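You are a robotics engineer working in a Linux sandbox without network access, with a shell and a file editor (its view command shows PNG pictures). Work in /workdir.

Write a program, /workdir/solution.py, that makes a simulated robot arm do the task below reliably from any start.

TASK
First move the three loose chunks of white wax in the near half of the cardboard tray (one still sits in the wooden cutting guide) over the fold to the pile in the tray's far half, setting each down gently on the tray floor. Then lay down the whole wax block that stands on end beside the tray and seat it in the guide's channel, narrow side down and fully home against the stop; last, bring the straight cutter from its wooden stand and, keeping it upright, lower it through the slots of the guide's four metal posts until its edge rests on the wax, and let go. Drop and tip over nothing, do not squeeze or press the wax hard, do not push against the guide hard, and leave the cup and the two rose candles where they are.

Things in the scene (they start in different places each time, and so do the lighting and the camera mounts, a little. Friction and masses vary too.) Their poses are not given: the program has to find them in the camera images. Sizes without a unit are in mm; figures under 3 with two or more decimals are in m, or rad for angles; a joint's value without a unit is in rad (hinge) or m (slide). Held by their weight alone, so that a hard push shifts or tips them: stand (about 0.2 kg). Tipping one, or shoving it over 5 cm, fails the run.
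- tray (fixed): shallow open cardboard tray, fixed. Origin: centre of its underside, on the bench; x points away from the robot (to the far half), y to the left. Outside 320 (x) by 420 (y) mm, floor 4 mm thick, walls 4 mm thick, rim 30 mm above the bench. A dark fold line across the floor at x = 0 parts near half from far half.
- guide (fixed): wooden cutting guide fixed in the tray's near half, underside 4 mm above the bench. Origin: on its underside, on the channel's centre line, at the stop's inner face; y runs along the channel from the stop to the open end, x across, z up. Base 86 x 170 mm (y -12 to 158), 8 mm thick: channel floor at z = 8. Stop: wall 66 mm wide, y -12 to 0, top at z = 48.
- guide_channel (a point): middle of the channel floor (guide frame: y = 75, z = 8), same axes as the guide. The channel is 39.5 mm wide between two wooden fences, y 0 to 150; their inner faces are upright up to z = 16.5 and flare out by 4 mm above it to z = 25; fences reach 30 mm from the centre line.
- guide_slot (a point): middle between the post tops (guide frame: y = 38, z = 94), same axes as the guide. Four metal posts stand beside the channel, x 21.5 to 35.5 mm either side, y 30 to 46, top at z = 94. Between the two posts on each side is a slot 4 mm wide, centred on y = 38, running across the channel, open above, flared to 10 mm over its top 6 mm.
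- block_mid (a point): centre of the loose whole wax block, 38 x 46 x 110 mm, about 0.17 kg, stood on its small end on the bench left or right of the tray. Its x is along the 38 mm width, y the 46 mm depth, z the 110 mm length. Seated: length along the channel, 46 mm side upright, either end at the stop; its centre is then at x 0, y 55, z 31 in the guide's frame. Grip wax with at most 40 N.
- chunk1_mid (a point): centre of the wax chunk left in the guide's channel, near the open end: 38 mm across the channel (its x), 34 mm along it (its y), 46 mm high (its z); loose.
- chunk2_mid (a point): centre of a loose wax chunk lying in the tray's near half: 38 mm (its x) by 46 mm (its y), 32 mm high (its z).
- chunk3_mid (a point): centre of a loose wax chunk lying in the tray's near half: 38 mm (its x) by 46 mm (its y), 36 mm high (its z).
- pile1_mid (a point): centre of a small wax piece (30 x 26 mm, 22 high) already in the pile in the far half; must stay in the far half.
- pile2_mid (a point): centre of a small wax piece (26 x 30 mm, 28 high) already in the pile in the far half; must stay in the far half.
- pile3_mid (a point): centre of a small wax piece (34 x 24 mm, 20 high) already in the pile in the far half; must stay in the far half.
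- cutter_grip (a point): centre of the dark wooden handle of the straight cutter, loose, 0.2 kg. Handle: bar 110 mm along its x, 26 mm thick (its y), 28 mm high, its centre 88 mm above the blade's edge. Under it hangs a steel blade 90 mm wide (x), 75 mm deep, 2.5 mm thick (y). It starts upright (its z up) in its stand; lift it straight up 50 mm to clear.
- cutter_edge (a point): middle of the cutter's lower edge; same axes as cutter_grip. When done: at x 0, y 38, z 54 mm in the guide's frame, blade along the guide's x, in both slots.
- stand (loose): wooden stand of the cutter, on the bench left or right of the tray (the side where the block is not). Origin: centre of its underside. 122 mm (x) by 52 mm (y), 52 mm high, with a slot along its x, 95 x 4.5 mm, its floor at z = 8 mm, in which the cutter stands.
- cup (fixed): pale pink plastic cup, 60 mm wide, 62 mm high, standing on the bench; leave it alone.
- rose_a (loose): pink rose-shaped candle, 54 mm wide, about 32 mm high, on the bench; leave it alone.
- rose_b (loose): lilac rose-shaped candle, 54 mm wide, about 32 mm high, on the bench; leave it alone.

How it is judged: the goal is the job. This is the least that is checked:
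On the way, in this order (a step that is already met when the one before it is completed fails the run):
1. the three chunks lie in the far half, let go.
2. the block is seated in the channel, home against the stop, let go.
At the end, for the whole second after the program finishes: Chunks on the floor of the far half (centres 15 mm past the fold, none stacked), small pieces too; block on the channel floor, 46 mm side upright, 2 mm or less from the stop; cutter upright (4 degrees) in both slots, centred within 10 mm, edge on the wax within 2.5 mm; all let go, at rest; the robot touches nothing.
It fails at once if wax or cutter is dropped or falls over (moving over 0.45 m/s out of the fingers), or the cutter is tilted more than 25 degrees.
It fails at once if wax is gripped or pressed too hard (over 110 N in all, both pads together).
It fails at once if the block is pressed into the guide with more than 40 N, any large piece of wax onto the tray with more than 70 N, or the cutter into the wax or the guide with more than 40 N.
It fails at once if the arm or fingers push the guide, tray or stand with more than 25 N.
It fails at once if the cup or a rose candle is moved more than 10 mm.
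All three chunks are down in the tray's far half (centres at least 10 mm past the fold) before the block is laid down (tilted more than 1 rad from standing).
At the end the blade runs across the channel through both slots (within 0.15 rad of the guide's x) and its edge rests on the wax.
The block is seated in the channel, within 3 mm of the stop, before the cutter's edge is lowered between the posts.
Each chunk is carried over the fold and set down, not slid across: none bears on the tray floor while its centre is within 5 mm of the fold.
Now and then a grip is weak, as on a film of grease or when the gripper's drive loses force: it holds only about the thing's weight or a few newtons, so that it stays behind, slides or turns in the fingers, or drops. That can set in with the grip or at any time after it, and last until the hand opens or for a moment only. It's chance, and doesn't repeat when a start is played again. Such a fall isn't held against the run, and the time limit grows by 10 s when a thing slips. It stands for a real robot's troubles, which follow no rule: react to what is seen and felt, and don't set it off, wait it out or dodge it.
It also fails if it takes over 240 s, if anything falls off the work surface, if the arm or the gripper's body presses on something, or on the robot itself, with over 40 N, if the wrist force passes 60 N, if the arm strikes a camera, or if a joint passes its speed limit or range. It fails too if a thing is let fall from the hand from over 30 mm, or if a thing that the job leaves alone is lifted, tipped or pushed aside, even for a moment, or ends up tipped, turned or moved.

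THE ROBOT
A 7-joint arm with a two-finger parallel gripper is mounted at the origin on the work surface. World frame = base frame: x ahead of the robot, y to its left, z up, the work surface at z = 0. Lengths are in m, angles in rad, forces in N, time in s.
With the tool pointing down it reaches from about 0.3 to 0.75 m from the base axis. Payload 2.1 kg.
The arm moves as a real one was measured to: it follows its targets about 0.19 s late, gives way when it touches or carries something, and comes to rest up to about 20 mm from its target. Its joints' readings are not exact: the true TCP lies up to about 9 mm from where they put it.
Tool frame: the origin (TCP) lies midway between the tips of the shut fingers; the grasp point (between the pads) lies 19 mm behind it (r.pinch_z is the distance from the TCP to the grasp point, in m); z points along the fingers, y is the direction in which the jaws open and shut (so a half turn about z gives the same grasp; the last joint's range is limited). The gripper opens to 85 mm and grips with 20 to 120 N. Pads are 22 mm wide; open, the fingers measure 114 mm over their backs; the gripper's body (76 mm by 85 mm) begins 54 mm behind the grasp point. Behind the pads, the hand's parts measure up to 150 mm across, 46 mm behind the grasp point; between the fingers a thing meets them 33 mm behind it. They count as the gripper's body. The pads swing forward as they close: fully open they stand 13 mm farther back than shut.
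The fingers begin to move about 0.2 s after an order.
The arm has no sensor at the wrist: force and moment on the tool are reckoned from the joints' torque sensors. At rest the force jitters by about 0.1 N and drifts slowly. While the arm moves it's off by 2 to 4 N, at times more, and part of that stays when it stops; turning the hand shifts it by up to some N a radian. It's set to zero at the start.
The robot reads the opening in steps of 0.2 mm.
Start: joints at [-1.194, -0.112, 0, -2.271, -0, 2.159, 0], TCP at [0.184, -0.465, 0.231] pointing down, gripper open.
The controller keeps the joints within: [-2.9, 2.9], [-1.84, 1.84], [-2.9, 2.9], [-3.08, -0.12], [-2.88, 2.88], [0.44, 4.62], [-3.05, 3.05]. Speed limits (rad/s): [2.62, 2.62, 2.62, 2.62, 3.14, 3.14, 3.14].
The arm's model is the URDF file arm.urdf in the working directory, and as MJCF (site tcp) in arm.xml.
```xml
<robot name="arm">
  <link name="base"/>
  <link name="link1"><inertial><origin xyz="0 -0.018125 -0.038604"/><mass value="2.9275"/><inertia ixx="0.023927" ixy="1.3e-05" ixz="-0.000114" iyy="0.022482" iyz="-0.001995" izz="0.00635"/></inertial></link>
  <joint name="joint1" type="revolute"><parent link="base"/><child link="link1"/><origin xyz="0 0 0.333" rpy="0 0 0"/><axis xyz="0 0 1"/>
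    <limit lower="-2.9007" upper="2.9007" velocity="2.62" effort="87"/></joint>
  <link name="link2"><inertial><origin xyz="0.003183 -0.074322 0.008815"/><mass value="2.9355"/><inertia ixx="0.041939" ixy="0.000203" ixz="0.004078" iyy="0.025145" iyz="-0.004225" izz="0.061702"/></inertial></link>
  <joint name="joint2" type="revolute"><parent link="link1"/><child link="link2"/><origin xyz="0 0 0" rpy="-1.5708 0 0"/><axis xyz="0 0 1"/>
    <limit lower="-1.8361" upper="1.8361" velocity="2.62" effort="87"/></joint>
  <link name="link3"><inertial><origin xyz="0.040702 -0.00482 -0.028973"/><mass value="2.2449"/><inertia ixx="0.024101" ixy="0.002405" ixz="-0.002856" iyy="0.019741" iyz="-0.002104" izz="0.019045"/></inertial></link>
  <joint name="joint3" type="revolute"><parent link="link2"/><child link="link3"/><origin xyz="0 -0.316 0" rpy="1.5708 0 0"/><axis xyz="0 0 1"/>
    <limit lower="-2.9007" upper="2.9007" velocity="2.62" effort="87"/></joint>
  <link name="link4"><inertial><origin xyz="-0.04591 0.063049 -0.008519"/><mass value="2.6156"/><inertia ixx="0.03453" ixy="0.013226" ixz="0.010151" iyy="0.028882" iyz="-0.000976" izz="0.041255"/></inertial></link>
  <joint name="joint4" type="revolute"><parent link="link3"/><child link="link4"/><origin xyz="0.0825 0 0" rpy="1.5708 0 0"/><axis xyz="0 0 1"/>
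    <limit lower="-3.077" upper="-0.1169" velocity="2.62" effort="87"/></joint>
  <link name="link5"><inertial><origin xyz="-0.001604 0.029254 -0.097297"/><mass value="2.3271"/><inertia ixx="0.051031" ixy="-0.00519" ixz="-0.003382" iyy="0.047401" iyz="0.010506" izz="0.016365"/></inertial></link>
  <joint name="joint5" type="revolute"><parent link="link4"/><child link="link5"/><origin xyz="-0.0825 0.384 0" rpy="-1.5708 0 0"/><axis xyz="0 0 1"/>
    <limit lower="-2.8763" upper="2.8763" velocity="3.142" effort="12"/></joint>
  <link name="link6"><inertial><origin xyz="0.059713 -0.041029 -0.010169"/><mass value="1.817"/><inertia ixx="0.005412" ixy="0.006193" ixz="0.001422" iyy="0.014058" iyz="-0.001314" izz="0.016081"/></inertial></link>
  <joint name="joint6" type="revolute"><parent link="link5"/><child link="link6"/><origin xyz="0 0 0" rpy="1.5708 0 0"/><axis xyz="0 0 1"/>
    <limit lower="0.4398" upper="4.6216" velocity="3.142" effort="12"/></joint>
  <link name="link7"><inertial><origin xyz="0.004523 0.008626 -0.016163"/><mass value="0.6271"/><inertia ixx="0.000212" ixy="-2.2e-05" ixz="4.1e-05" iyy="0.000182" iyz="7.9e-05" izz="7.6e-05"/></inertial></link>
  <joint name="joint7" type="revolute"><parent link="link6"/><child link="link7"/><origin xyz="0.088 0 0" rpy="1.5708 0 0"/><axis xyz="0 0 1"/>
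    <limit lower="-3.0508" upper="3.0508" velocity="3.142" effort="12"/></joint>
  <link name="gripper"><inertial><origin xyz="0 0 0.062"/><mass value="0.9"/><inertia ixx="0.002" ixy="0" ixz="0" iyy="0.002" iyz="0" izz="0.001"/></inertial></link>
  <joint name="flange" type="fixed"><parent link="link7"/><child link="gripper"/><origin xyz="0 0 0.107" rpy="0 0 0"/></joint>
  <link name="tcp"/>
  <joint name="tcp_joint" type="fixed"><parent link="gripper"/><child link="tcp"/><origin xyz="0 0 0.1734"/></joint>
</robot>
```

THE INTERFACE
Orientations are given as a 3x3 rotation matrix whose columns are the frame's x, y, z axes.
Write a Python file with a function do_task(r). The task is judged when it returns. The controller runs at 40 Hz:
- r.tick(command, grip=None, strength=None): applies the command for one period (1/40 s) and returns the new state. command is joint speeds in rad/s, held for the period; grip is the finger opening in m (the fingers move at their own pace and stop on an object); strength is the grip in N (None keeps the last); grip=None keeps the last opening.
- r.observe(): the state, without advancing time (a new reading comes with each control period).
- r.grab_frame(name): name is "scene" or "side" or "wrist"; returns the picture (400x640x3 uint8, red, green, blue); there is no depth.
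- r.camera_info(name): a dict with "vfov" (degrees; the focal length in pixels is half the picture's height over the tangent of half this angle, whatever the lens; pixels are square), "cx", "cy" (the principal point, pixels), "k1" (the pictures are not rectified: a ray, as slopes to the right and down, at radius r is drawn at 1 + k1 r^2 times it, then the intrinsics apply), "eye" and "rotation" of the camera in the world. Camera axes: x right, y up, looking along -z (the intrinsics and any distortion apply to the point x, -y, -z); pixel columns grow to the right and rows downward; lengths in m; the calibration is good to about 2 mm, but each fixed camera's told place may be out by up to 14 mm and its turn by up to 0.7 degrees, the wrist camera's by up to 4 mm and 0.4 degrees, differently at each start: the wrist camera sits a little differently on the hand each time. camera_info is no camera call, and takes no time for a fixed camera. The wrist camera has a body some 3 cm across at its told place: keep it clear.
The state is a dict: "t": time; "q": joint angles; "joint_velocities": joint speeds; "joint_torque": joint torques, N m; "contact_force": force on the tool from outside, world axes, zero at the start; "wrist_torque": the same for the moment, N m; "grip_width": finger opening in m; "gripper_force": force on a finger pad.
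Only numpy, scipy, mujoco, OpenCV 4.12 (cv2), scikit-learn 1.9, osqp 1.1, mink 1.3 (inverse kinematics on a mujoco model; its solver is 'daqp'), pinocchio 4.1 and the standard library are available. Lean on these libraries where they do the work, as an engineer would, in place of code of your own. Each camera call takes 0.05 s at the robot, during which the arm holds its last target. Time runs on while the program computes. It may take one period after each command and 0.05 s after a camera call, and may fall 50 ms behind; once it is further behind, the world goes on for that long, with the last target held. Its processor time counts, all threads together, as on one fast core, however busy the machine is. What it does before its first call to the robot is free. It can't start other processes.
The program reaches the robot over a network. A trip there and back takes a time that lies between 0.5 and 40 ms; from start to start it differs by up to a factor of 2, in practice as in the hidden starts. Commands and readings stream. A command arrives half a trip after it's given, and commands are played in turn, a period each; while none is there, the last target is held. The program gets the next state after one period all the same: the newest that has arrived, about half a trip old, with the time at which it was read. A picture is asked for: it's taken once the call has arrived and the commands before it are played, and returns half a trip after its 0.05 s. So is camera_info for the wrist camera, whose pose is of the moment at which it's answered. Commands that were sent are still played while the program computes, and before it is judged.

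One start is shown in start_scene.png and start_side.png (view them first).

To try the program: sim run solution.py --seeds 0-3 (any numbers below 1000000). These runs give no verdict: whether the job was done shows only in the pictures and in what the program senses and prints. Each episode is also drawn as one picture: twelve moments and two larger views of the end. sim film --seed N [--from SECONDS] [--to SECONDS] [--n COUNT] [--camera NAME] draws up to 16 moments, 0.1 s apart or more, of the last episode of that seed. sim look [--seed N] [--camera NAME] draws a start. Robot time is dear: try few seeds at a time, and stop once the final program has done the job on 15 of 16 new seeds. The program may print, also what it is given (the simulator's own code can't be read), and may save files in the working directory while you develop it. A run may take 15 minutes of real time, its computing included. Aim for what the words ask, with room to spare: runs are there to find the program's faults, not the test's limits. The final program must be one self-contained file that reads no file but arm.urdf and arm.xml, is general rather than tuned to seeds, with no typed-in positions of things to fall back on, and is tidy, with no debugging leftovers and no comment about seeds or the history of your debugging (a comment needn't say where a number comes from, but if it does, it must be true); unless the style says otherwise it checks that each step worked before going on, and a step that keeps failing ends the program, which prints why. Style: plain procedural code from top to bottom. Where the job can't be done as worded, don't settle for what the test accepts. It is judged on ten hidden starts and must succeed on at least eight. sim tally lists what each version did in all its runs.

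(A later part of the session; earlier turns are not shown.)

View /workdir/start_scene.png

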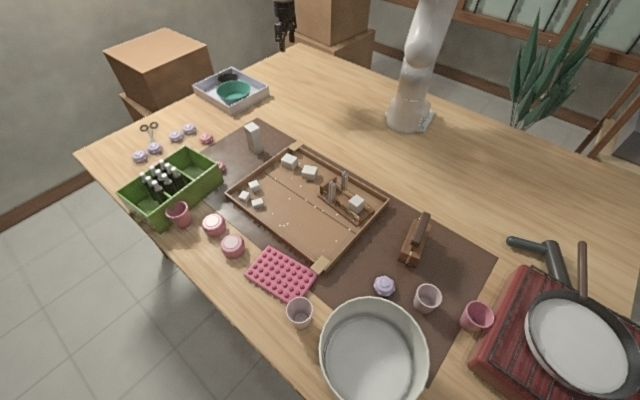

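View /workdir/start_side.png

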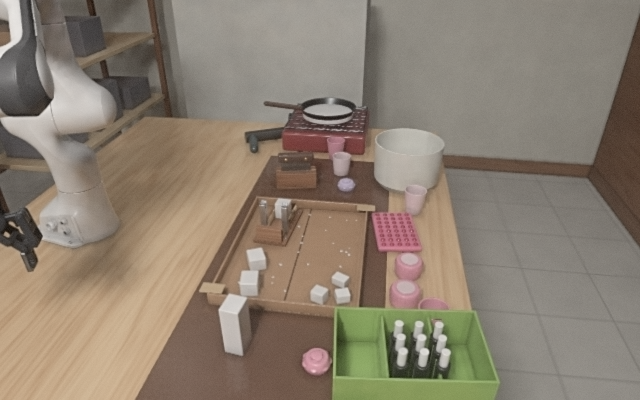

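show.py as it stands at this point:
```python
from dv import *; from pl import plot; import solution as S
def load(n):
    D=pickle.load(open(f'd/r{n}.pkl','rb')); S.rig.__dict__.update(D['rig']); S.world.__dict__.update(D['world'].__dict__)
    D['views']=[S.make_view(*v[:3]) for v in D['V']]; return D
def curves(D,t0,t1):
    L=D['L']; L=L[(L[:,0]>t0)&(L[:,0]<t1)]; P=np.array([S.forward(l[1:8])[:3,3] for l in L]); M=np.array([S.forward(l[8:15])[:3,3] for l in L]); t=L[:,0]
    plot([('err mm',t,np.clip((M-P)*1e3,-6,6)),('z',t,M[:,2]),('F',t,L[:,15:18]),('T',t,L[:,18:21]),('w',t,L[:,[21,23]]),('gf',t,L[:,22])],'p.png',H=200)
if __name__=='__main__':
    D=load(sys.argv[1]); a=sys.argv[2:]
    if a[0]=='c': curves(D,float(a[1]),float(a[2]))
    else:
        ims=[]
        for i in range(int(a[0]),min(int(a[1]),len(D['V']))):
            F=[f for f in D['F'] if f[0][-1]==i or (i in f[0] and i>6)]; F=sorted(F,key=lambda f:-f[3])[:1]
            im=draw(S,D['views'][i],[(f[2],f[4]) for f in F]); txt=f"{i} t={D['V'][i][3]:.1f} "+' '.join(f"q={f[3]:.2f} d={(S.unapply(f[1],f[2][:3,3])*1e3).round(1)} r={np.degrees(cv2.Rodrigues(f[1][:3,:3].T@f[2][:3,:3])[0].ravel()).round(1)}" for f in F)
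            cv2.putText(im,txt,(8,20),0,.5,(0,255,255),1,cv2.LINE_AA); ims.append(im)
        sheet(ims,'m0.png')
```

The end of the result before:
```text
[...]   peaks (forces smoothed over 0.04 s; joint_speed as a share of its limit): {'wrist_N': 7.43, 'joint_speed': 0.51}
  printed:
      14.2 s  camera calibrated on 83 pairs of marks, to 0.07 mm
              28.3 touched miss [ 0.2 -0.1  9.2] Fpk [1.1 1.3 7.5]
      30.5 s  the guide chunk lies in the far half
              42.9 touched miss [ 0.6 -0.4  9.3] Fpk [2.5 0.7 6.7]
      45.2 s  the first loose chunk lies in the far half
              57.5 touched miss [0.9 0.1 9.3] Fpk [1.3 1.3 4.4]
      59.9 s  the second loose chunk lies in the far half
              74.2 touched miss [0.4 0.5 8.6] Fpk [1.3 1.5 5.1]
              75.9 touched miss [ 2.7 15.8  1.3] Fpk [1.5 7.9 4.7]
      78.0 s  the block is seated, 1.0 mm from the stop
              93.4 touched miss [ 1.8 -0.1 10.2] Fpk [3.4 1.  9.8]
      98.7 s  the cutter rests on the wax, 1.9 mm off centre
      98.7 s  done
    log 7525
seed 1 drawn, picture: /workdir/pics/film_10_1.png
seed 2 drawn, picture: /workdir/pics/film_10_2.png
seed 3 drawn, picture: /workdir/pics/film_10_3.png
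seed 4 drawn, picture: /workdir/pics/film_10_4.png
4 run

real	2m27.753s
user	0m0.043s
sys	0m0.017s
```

```bash
cd /workdir; cat > t5.py <<'E'
from show import *
ims=[]
for n,t0 in [(6935,76),(8840,72.7),(829,72.4),(7525,74.2)]:
    D=load(n); V=D['views']; W=S.world; L=D['L']
    print(n,'block yaw',[np.round(S.heading(f[2][:3,1]),2) for f in D['F'] if f[0]==[13]],[(f[0][0],round(f[3],2),(S.unapply(f[1],f[2][:3,3])*1e3).round(1)) for f in D['F'] if f[0][0]>6])
    f=[f for f in D['F'] if f[0]==[14]][0]; held=np.linalg.inv(S.forward(V[14].reading+S.rig.offsets))@f[1]
    for l in L[(L[:,0]>t0-1)&(L[:,0]<t0+2.7)][::12]:
        B=np.linalg.inv(W.guide)@S.forward(l[8:15])@held; B=B@S.HALF_TURNS[np.argmax([np.trace((B@h)[:3,:3].T@S.SEATED[:3,:3]) for h in S.HALF_TURNS])]
        print('  %.1f'%l[0],((B[:3,3]-S.SEATED[:3,3])*1e3).round(1),np.degrees(cv2.Rodrigues(B[:3,:3]@S.SEATED[:3,:3].T)[0].ravel()).round(1),l[15:18].round(1),l[21].round(4))
    v=V[-1]; c=S.project(S.camera_pose(v),S.apply(W.guide,[0,.05,.05])).astype(int); ims.append(draw(S,v,[(W.guide@S.SEATED,S.BLOCK)],4)[c[1]*4-200:c[1]*4+200,c[0]*4-450:c[0]*4+450])
    for r in (1.5,2,2.5,3):
        m=(S.box((-19,19),(-23,23),(-55,55),r),); T=S.forward(V[14].reading+S.rig.offsets); P,q=S.fit([V[14]],f[1],m,np.kron(np.eye(2),held[:3,:3])[[0,2,4]]); G=W.guide@S.SEATED
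        o=[S.unapply(G,S.fit([V[i]],G,m,S.level_axes(G),[(W.guide,S.GUIDE)]+([(W.cutter.pose,S.CUTTER)] if i!=15 else []))[0][:3,3]).round(4)*1e3 for i in (15,-1,-2)]
        print('   r',r,(S.unapply(f[1],P[:3,3])*1e3).round(1),round(q,2),o)
sheet(ims,'m0.png',2)
E
python t5.py
```

View /workdir/m0.png

```text
6935 block yaw [np.float64(1.57)] [(7, np.float64(0.81), array([-0.5, -1. ,  0. ])), (8, np.float64(0.76), array([ 0.3,  0. , -0. ])), (9, np.float64(0.85), array([-1. ,  0.8,  0. ])), (10, np.float64(0.82), array([-0.3,  0.1,  0. ])), (11, np.float64(0.94), array([-0.2, -0.5,  0. ])), (12, np.float64(0.98), array([ 0. , -0.3,  0. ])), (13, np.float64(0.83), array([-1. ,  1.4,  0. ])), (14, np.float64(0.92), array([ 0. , -3.2, -0.8])), (15, np.float64(0.96), array([-1.,  0.,  1.])), (16, np.float64(0.69), array([-0.1, -0. ,  0. ])), (18, np.float64(0.88), array([1.7, 2.6, 0. ]))]
  75.0 [0.1 7.9 5.6] [ 0.  0. -0.] [-1.9  6.2 -2.1] 0.0374
  75.3 [0.1 8.1 4.4] [ 0.1 -0.  -0. ] [-1.7  6.3 -3. ] 0.0374
  75.6 [0.8 8.2 2. ] [-0.  -0.1  0. ] [-2.5  6.6  1.1] 0.0374
  75.9 [1.2 8.  1.9] [-0.1 -0.3  0. ] [-2.6  6.6  2.1] 0.0374
  76.2 [1.2 8.  2. ] [-0.1 -0.3 -0. ] [-2.4  6.7 -0.9] 0.0374
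  76.5 [1.3 3.7 2.1] [-0.2 -0.2 -0.1] [-1.4  6.6 -3. ] 0.0374
  76.8 [1.3 0.  2. ] [ 0.  -0.2 -0.1] [-1.2  8.6 -3.2] 0.0374
  77.1 [ 1.3 -0.1  2.2] [ 0.4 -0.4  0.1] [-2.2 11.  -2.5] 0.0374
  77.4 [ 1.2 -0.1  2.5] [ 0.8 -0.5  0.2] [-2.6 13.7 -2.1] 0.0374
  77.7 [1.1 0.4 2.7] [ 1.  -0.6  0.3] [-3.3  6.9 -2.5] 0.0374
  78.0 [1.1 0.4 2.7] [ 1.  -0.6  0.3] [-1.7  5.6 -2.6] 0.0434
  78.3 [1.1 0.4 2.7] [ 1.  -0.6  0.3] [-1.9  5.6 -2.6] 0.0534
  78.6 [ 1.4 -0.   4.9] [ 0.9 -0.6  0.3] [-2.1  5.8 -3.4] 0.0534
   r 1.5 [ 0.  -3.2 -0.8] 0.95 [array([-1.,  0.,  1.]), array([-0.2,  0. ,  0.6]), array([0.3, 0. , 0.8])]
   r 2 [ 0.  -2.8 -0.8] 1.0 [array([-0.9,  0. ,  0.8]), array([-0.1,  0. ,  0.7]), array([0.1, 0. , 0.8])]
   r 2.5 [ 0.  -2.3 -0.8] 0.97 [array([-0.9,  0. ,  0.6]), array([-0.1,  0. ,  0.7]), array([0. , 0. , 0.8])]
   r 3 [ 0.  -1.9 -0.7] 0.66 [array([-0.8,  0. ,  0.4]), array([-0.1,  0. ,  0.7]), array([-0. ,  0. ,  0.7])]
8840 block yaw [np.float64(-1.81)] [(7, np.float64(0.86), array([-0.6, -0.2,  0. ])), (8, np.float64(0.93), array([-0.5, -0.2, -0. ])), (9, np.float64(0.97), array([-0.5, -0. ,  0. ])), (10, np.float64(0.95), array([-0.2, -0.3,  0. ])), (11, np.float64(0.86), array([-0.3, -0.3,  0. ])), (12, np.float64(0.8), array([ 0.2, -0.5, -0. ])), (13, np.float64(0.73), array([-0.2, -0.2,  0. ])), (14, np.float64(0.97), array([ 0. , -2.3, -0.9])), (15, np.float64(0.97), array([-0.5,  0. ,  0.9])), (16, np.float64(0.91), array([-0.1,  0.1,  0. ])), (18, np.float64(0.92), array([ 1.5, -3.1,  0. ]))]
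  71.7 [0.1 8.  5.6] [ 0.  0. -0.] [-1.3  1.4 -1.4] 0.0374
  72.0 [-0.1  8.1  3.3] [ 0.  0. -0.] [-1.3  1.3 -1.1] 0.0374
  72.3 [0.2 8.5 0.6] [ 0.1  0.  -0. ] [-1.3  1.9  3.1] 0.0374
  72.6 [0.2 8.5 0.4] [ 0.1  0.  -0. ] [-1.8  2.8  6. ] 0.0374
  72.9 [0.3 8.5 0.5] [ 0.1 -0.  -0. ] [-1.4  1.8  3.2] 0.0374
  73.2 [0.5 4.  0.6] [-0.1  0.  -0.1] [-1.2  2.6 -0.3] 0.0374
  73.5 [ 0.5 -0.2  0.7] [-0.   0.  -0.1] [-2.2  3.  -1.2] 0.0374
  73.8 [ 0.5 -0.3  1. ] [ 0.4 -0.2  0.1] [-2.   6.  -0.6] 0.0374
  74.1 [ 0.5 -0.3  1.4] [ 0.8 -0.3  0.2] [-1.6  8.3  1. ] 0.0374
  74.4 [0.3 0.2 1.7] [ 1.1 -0.4  0.4] [-2.2  3.   0.4] 0.0374
  74.7 [0.3 0.2 1.7] [ 1.1 -0.4  0.4] [-1.6  1.6  0.9] 0.0396
  75.0 [0.3 0.1 1.7] [ 1.1 -0.4  0.4] [-2.   1.9  0.5] 0.0534
  75.3 [0.4 0.2 1.9] [ 1.1 -0.4  0.4] [-1.9  1.9  0.1] 0.0534
   r 1.5 [ 0.  -2.3 -0.9] 0.97 [array([-0.5,  0. ,  0.9]), array([-0.4,  0. ,  0.6]), array([0.4, 0. , 0.6])]
   r 2 [ 0.  -1.8 -0.8] 0.95 [array([-0.5,  0. ,  0.7]), array([-0.2,  0. ,  0.5]), array([0.2, 0. , 0.6])]
   r 2.5 [ 0.  -1.4 -0.7] 0.75 [array([-0.5,  0. ,  0.5]), array([-0.1,  0. ,  0.5]), array([0.1, 0. , 0.6])]
   r 3 [ 0.  -1.  -0.6] 0.75 [array([-0.5,  0. ,  0.4]), array([0.1, 0. , 0.5]), array([0.1, 0. , 0.6])]
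829 block yaw [np.float64(1.54)] [(7, np.float64(0.99), array([0.7, 0.1, 0. ])), (8, np.float64(0.96), array([0.7, 0. , 0. ])), (9, np.float64(0.97), array([ 0.9, -0.3,  0. ])), (10, np.float64(0.95), array([0.1, 0.3, 0. ])), (11, np.float64(0.88), array([0.1, 0.5, 0. ])), (12, np.float64(0.85), array([-0.1,  0.5, -0. ])), (13, np.float64(0.75), array([-1.2, -0.1,  0. ])), (14, np.float64(0.9), array([-0. , -2.2, -1.7])), (15, np.float64(1.0), array([-0.8,  0. ,  0.6])), (16, np.float64(0.95), array([-0.4,  0.4,  0. ])), (18, np.float64(0.89), array([ 1.4, -3.6,  0. ]))]
  71.4 [0.3 8.1 5.7] [ 0.  0. -0.] [-0.8 -2.1 -2.3] 0.0377
  71.7 [0.3 8.4 3.6] [ 0.1 -0.  -0. ] [-0.8 -1.4 -1.9] 0.0377
  72.0 [0.8 8.4 0.4] [-0.  -0.1  0. ] [-2.4 -1.5  0.6] 0.0377
  72.3 [1.  8.3 0.3] [-0.1 -0.2 -0. ] [-3.4 -1.1  3.9] 0.0377
  72.6 [1.  8.3 0.3] [-0.1 -0.2 -0. ] [-2.7 -1.7  1.4] 0.0377
  72.9 [1.4 3.9 0.5] [-0.2 -0.2 -0.2] [-2.6 -1.2  0.1] 0.0377
  73.2 [ 1.4 -0.3  0.5] [-0.1 -0.2 -0.1] [-1.8  0.  -1.9] 0.0377
  73.5 [ 1.5 -0.4  0.6] [ 0.3 -0.3  0. ] [-2.1  2.  -1.4] 0.0377
  73.8 [ 1.4 -0.4  0.8] [ 0.8 -0.5  0.2] [-2.   5.2 -1. ] 0.0377
  74.1 [1.3 0.1 1.1] [ 1.1 -0.5  0.4] [-3.3 -0.2 -1.6] 0.0377
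  74.4 [1.3 0.1 1.1] [ 1.1 -0.5  0.4] [-1.7 -2.  -1.5] 0.0399
  74.7 [1.3 0.1 1.1] [ 1.  -0.5  0.4] [-1.6 -1.6 -1.2] 0.0537
  75.0 [1.4 0.1 1.2] [ 1.1 -0.6  0.4] [-1.7 -1.6 -1.7] 0.0537
   r 1.5 [-0.  -2.2 -1.7] 0.9 [array([-0.8,  0. ,  0.6]), array([-0.1,  0. ,  0.5]), array([0.3, 0. , 0.3])]
   r 2 [ 0.  -1.7 -1.5] 0.78 [array([-0.8,  0. ,  0.4]), array([-0.1,  0. ,  0.4]), array([0.2, 0. , 0.3])]
   r 2.5 [ 0.  -1.3 -1.4] 0.76 [array([-0.9, -0. ,  0.2]), array([-0.1,  0. ,  0.4]), array([0.2, 0. , 0.4])]
   r 3 [ 0.  -0.8 -1.3] 0.83 [array([-0.7, -0. ,  0.1]), array([-0. ,  0. ,  0.4]), array([0.1, 0. , 0.4])]
7525 block yaw [np.float64(-1.6)] [(7, np.float64(0.89), array([-0.6, -0.3,  0. ])), (8, np.float64(0.98), array([-0.4, -0. ,  0. ])), (9, np.float64(0.88), array([ 0.3, -0.2,  0. ])), (10, np.float64(0.78), array([-0.2, -0.1, -0. ])), (11, np.float64(0.75), array([-0.1, -0.4,  0. ])), (12, np.float64(0.85), array([ 0.5, -0.3,  0. ])), (13, np.float64(0.87), array([-0.7, -2.1,  0. ])), (14, np.float64(0.85), array([ 0. , -2. , -1.7])), (15, np.float64(1.0), array([-0.8,  0. ,  1. ])), (16, np.float64(0.99), array([-0. , -0.1,  0. ])), (18, np.float64(0.78), array([ 1.9, -3. ,  0. ]))]
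  73.2 [0.  8.  5.3] [ 0. -0. -0.] [ 6.   0.7 -1.1] 0.0374
  73.5 [-0.2  8.5  1.1] [ 0.1  0.  -0. ] [ 5.8  1.8 -0.9] 0.0374
  73.8 [ 0.2  8.6 -0.4] [ 0.  -0.1 -0.1] [4.5 2.4 2.6] 0.0374
  74.1 [ 0.3  8.6 -0.5] [ 0.  -0.2 -0.2] [4.7 2.2 2.2] 0.0374
  74.4 [ 0.5  8.  -0.1] [ 0.  -0.2 -0.2] [ 4.2  2.9 -0.2] 0.0374
  74.7 [ 0.4  2.8 -0.3] [-0.1 -0.1 -0.3] [ 5.7  3.8 -0.6] 0.0374
  75.0 [ 0.5 -0.2 -0.2] [ 0.1 -0.2 -0.2] [ 5.3  6.1 -1. ] 0.0374
  75.3 [ 0.5 -0.3  0.1] [ 0.4 -0.4  0. ] [ 5.3  7.7 -0.4] 0.0374
  75.6 [ 0.5 -0.3  0.4] [ 0.9 -0.5  0.2] [ 5.5 10.4  0.3] 0.0374
  75.9 [0.4 0.2 0.6] [ 1.1 -0.6  0.3] [ 5.5  3.7 -1.3] 0.0374
  76.2 [0.4 0.1 0.6] [ 1.1 -0.6  0.3] [ 5.5  2.5 -0.6] 0.0434
  76.5 [0.4 0.1 0.6] [ 1.1 -0.6  0.3] [ 5.2  2.4 -0.7] 0.0534
  76.8 [ 0.6 -0.2  2.5] [ 1.  -0.6  0.3] [ 4.4  2.9 -2. ] 0.0534
   r 1.5 [ 0.  -2.  -1.7] 0.85 [array([-0.8,  0. ,  1. ]), array([-0.4,  0. ,  0.5]), array([0.9, 0. , 0.3])]
   r 2 [-0.  -1.6 -1.5] 0.76 [array([-0.9,  0. ,  0.8]), array([-0.3,  0. ,  0.5]), array([0.2, 0. , 0.4])]
   r 2.5 [-0.  -1.2 -1.4] 0.75 [array([-0.9,  0. ,  0.7]), array([-0.2,  0. ,  0.5]), array([0.1, 0. , 0.3])]
   r 3 [-0.  -0.7 -1.3] 0.76 [array([-0.9,  0. ,  0.5]), array([-0.2,  0. ,  0.5]), array([0.1, 0. , 0.4])]
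```

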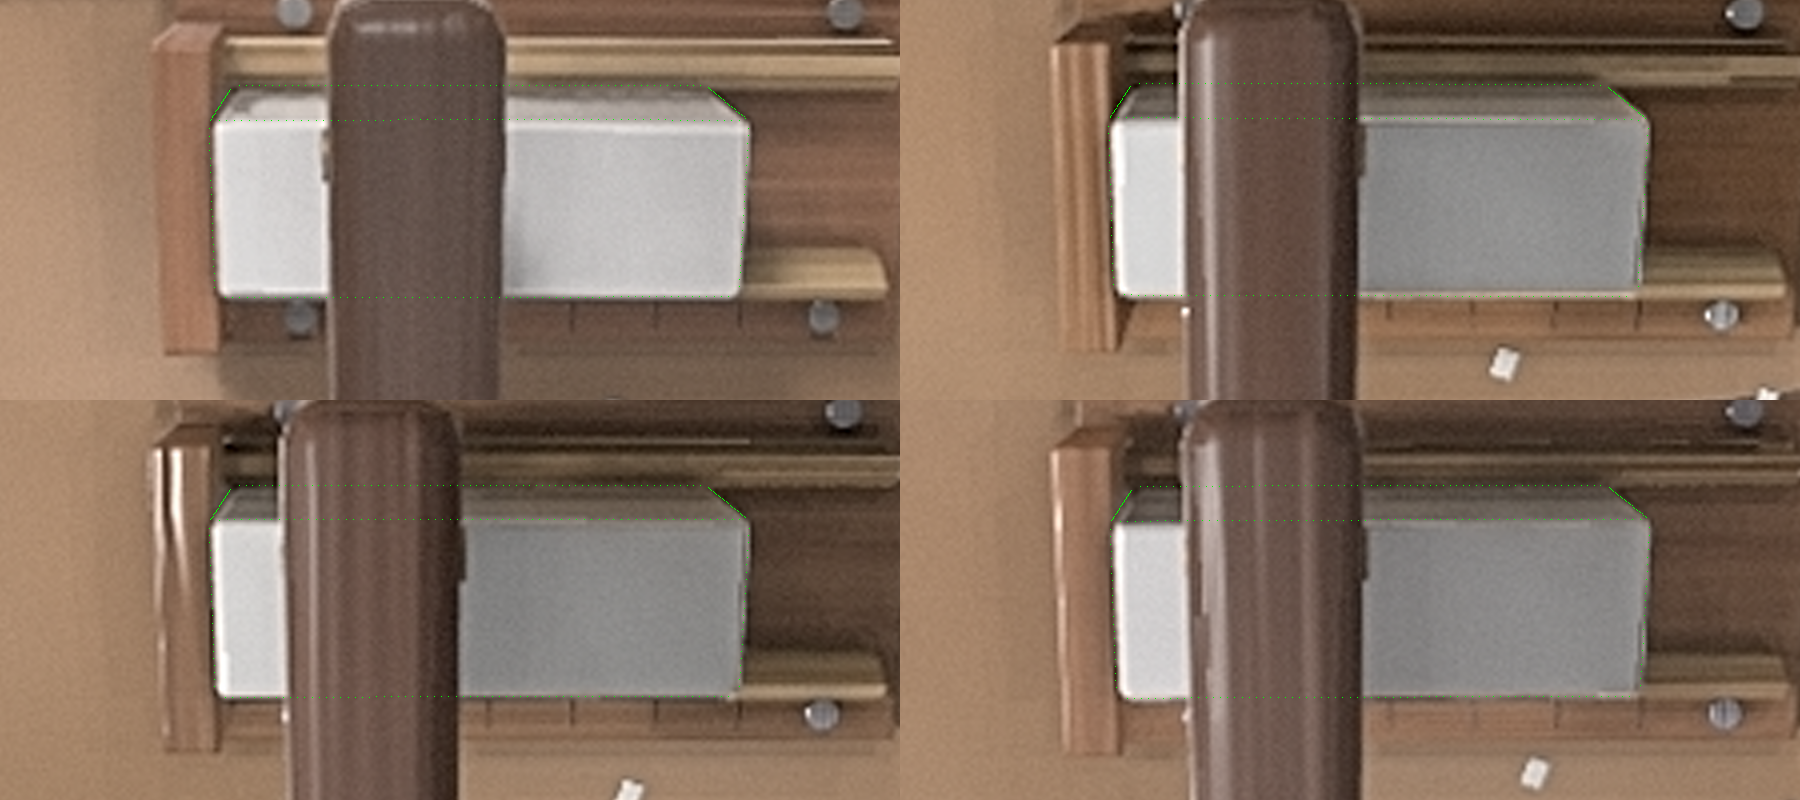

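```bash
cd /workdir; python - <<'E'
from show import *
D=load(0);L=D['L']
for l in L[(L[:,0]>54.0)&(L[:,0]<57.3)][::3]: print('%.2f'%l[0],(S.forward(l[8:15])[2,3]*1e3).round(1),(S.forward(l[1:8])[2,3]*1e3).round(1),l[15:18].round(1),l[21],l[22].round(1))
E
```

```text
54.02 88.1 88.6 [ 0.8 -0.4 -0.5] 0.045552 33.2
54.10 88.1 88.6 [ 0.9 -0.4 -0.3] 0.045552 33.2
54.17 88.1 88.4 [ 0.9 -0.4 -0.1] 0.045552 25.0
54.25 87.7 87.0 [ 0.5 -0.5  1. ] 0.045771 12.5
54.33 85.6 83.9 [-0.3  0.5  0.4] 0.045771 11.9
54.40 81.6 79.6 [1.6 1.3 1. ] 0.045771 11.9
54.48 76.7 75.1 [1.1 1.  0.4] 0.045771 11.9
54.55 71.7 70.6 [ 0.3 -0.2 -0.6] 0.045771 11.9
54.62 66.7 66.1 [ 1.1 -0.7  0.1] 0.045771 11.9
54.70 61.7 61.6 [ 0.9 -0.2 -0.3] 0.045771 11.9
54.77 56.9 57.1 [ 0.5  0.2 -0.1] 0.045771 11.9
54.85 52.2 52.6 [ 0.9  0.1 -0.4] 0.045771 11.9
54.92 47.8 48.1 [-0.4  1.3 -0.6] 0.045771 11.9
55.00 43.4 43.6 [-0.2  0.1 -1.5] 0.045771 11.9
55.08 39.1 39.1 [ 0.7  0.1 -1.2] 0.045771 11.9
55.15 34.9 34.6 [ 1.5 -0.8 -1.4] 0.045771 11.9
55.23 30.4 30.1 [ 1.2  0.3 -0.8] 0.045771 11.9
55.30 26.0 25.7 [ 2.   0.9 -1.1] 0.045771 11.9
55.38 22.1 22.0 [ 1.6  1.  -0.9] 0.045771 11.9
55.45 19.8 20.1 [ 1.8  0.6 -1.1] 0.045771 11.9
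55.52 19.3 19.6 [ 1.4  0.2 -0.6] 0.045771 11.9
55.60 19.4 19.6 [ 1.6  0.2 -0.8] 0.045771 11.9
55.67 19.4 19.5 [ 1.6 -0.1 -0.5] 0.045771 11.9
55.75 19.1 19.0 [ 1.5 -0.2 -0.3] 0.045771 11.9
55.83 18.4 18.1 [ 1.3 -0.2 -0.7] 0.045771 11.9
55.90 17.4 17.0 [ 1.2  0.3 -0.8] 0.045771 11.9
55.98 16.3 15.8 [ 0.7 -0.3 -1. ] 0.045771 11.9
56.05 15.2 14.7 [ 1.1 -0.3 -0.8] 0.045771 11.9
56.12 14.0 13.6 [ 1.  -0.7 -1.3] 0.045771 11.9
56.20 13.3 12.5 [ 0.1 -1.1 -0.3] 0.045771 11.9
56.27 13.1 11.3 [ 0.4 -0.9 -0.3] 0.045771 11.9
56.35 13.1 10.2 [ 0.3 -1.   0. ] 0.045771 11.9
56.42 12.7 9.1 [ 0.6 -0.9  0.3] 0.045771 11.9
56.50 12.0 8.0 [ 0.8 -1.1  0.6] 0.045771 11.9
56.58 11.0 6.8 [ 0.9 -0.7  1.6] 0.045771 11.9
56.65 9.8 5.7 [ 0.1 -0.3  1.7] 0.045771 11.9
56.73 8.7 4.9 [ 0.7 -0.1  1.6] 0.045771 11.9
56.80 8.2 4.6 [ 0.8 -0.2  1.5] 0.045771 11.9
56.88 8.2 4.6 [ 0.2 -0.3  1.3] 0.045771 11.8
56.95 8.1 4.6 [ 0.3 -0.3  0.9] 0.045771 11.8
57.02 8.3 4.6 [ 0.3 -0.1  1.4] 0.045552 33.2
57.10 8.2 4.6 [ 0.6 -0.1  0.7] 0.049056 0.0
57.17 8.2 4.6 [ 0.5 -0.1  0.8] 0.052779 0.0
57.25 8.2 4.6 [ 0.4 -0.   0.9] 0.056502000000000004 0.0
```

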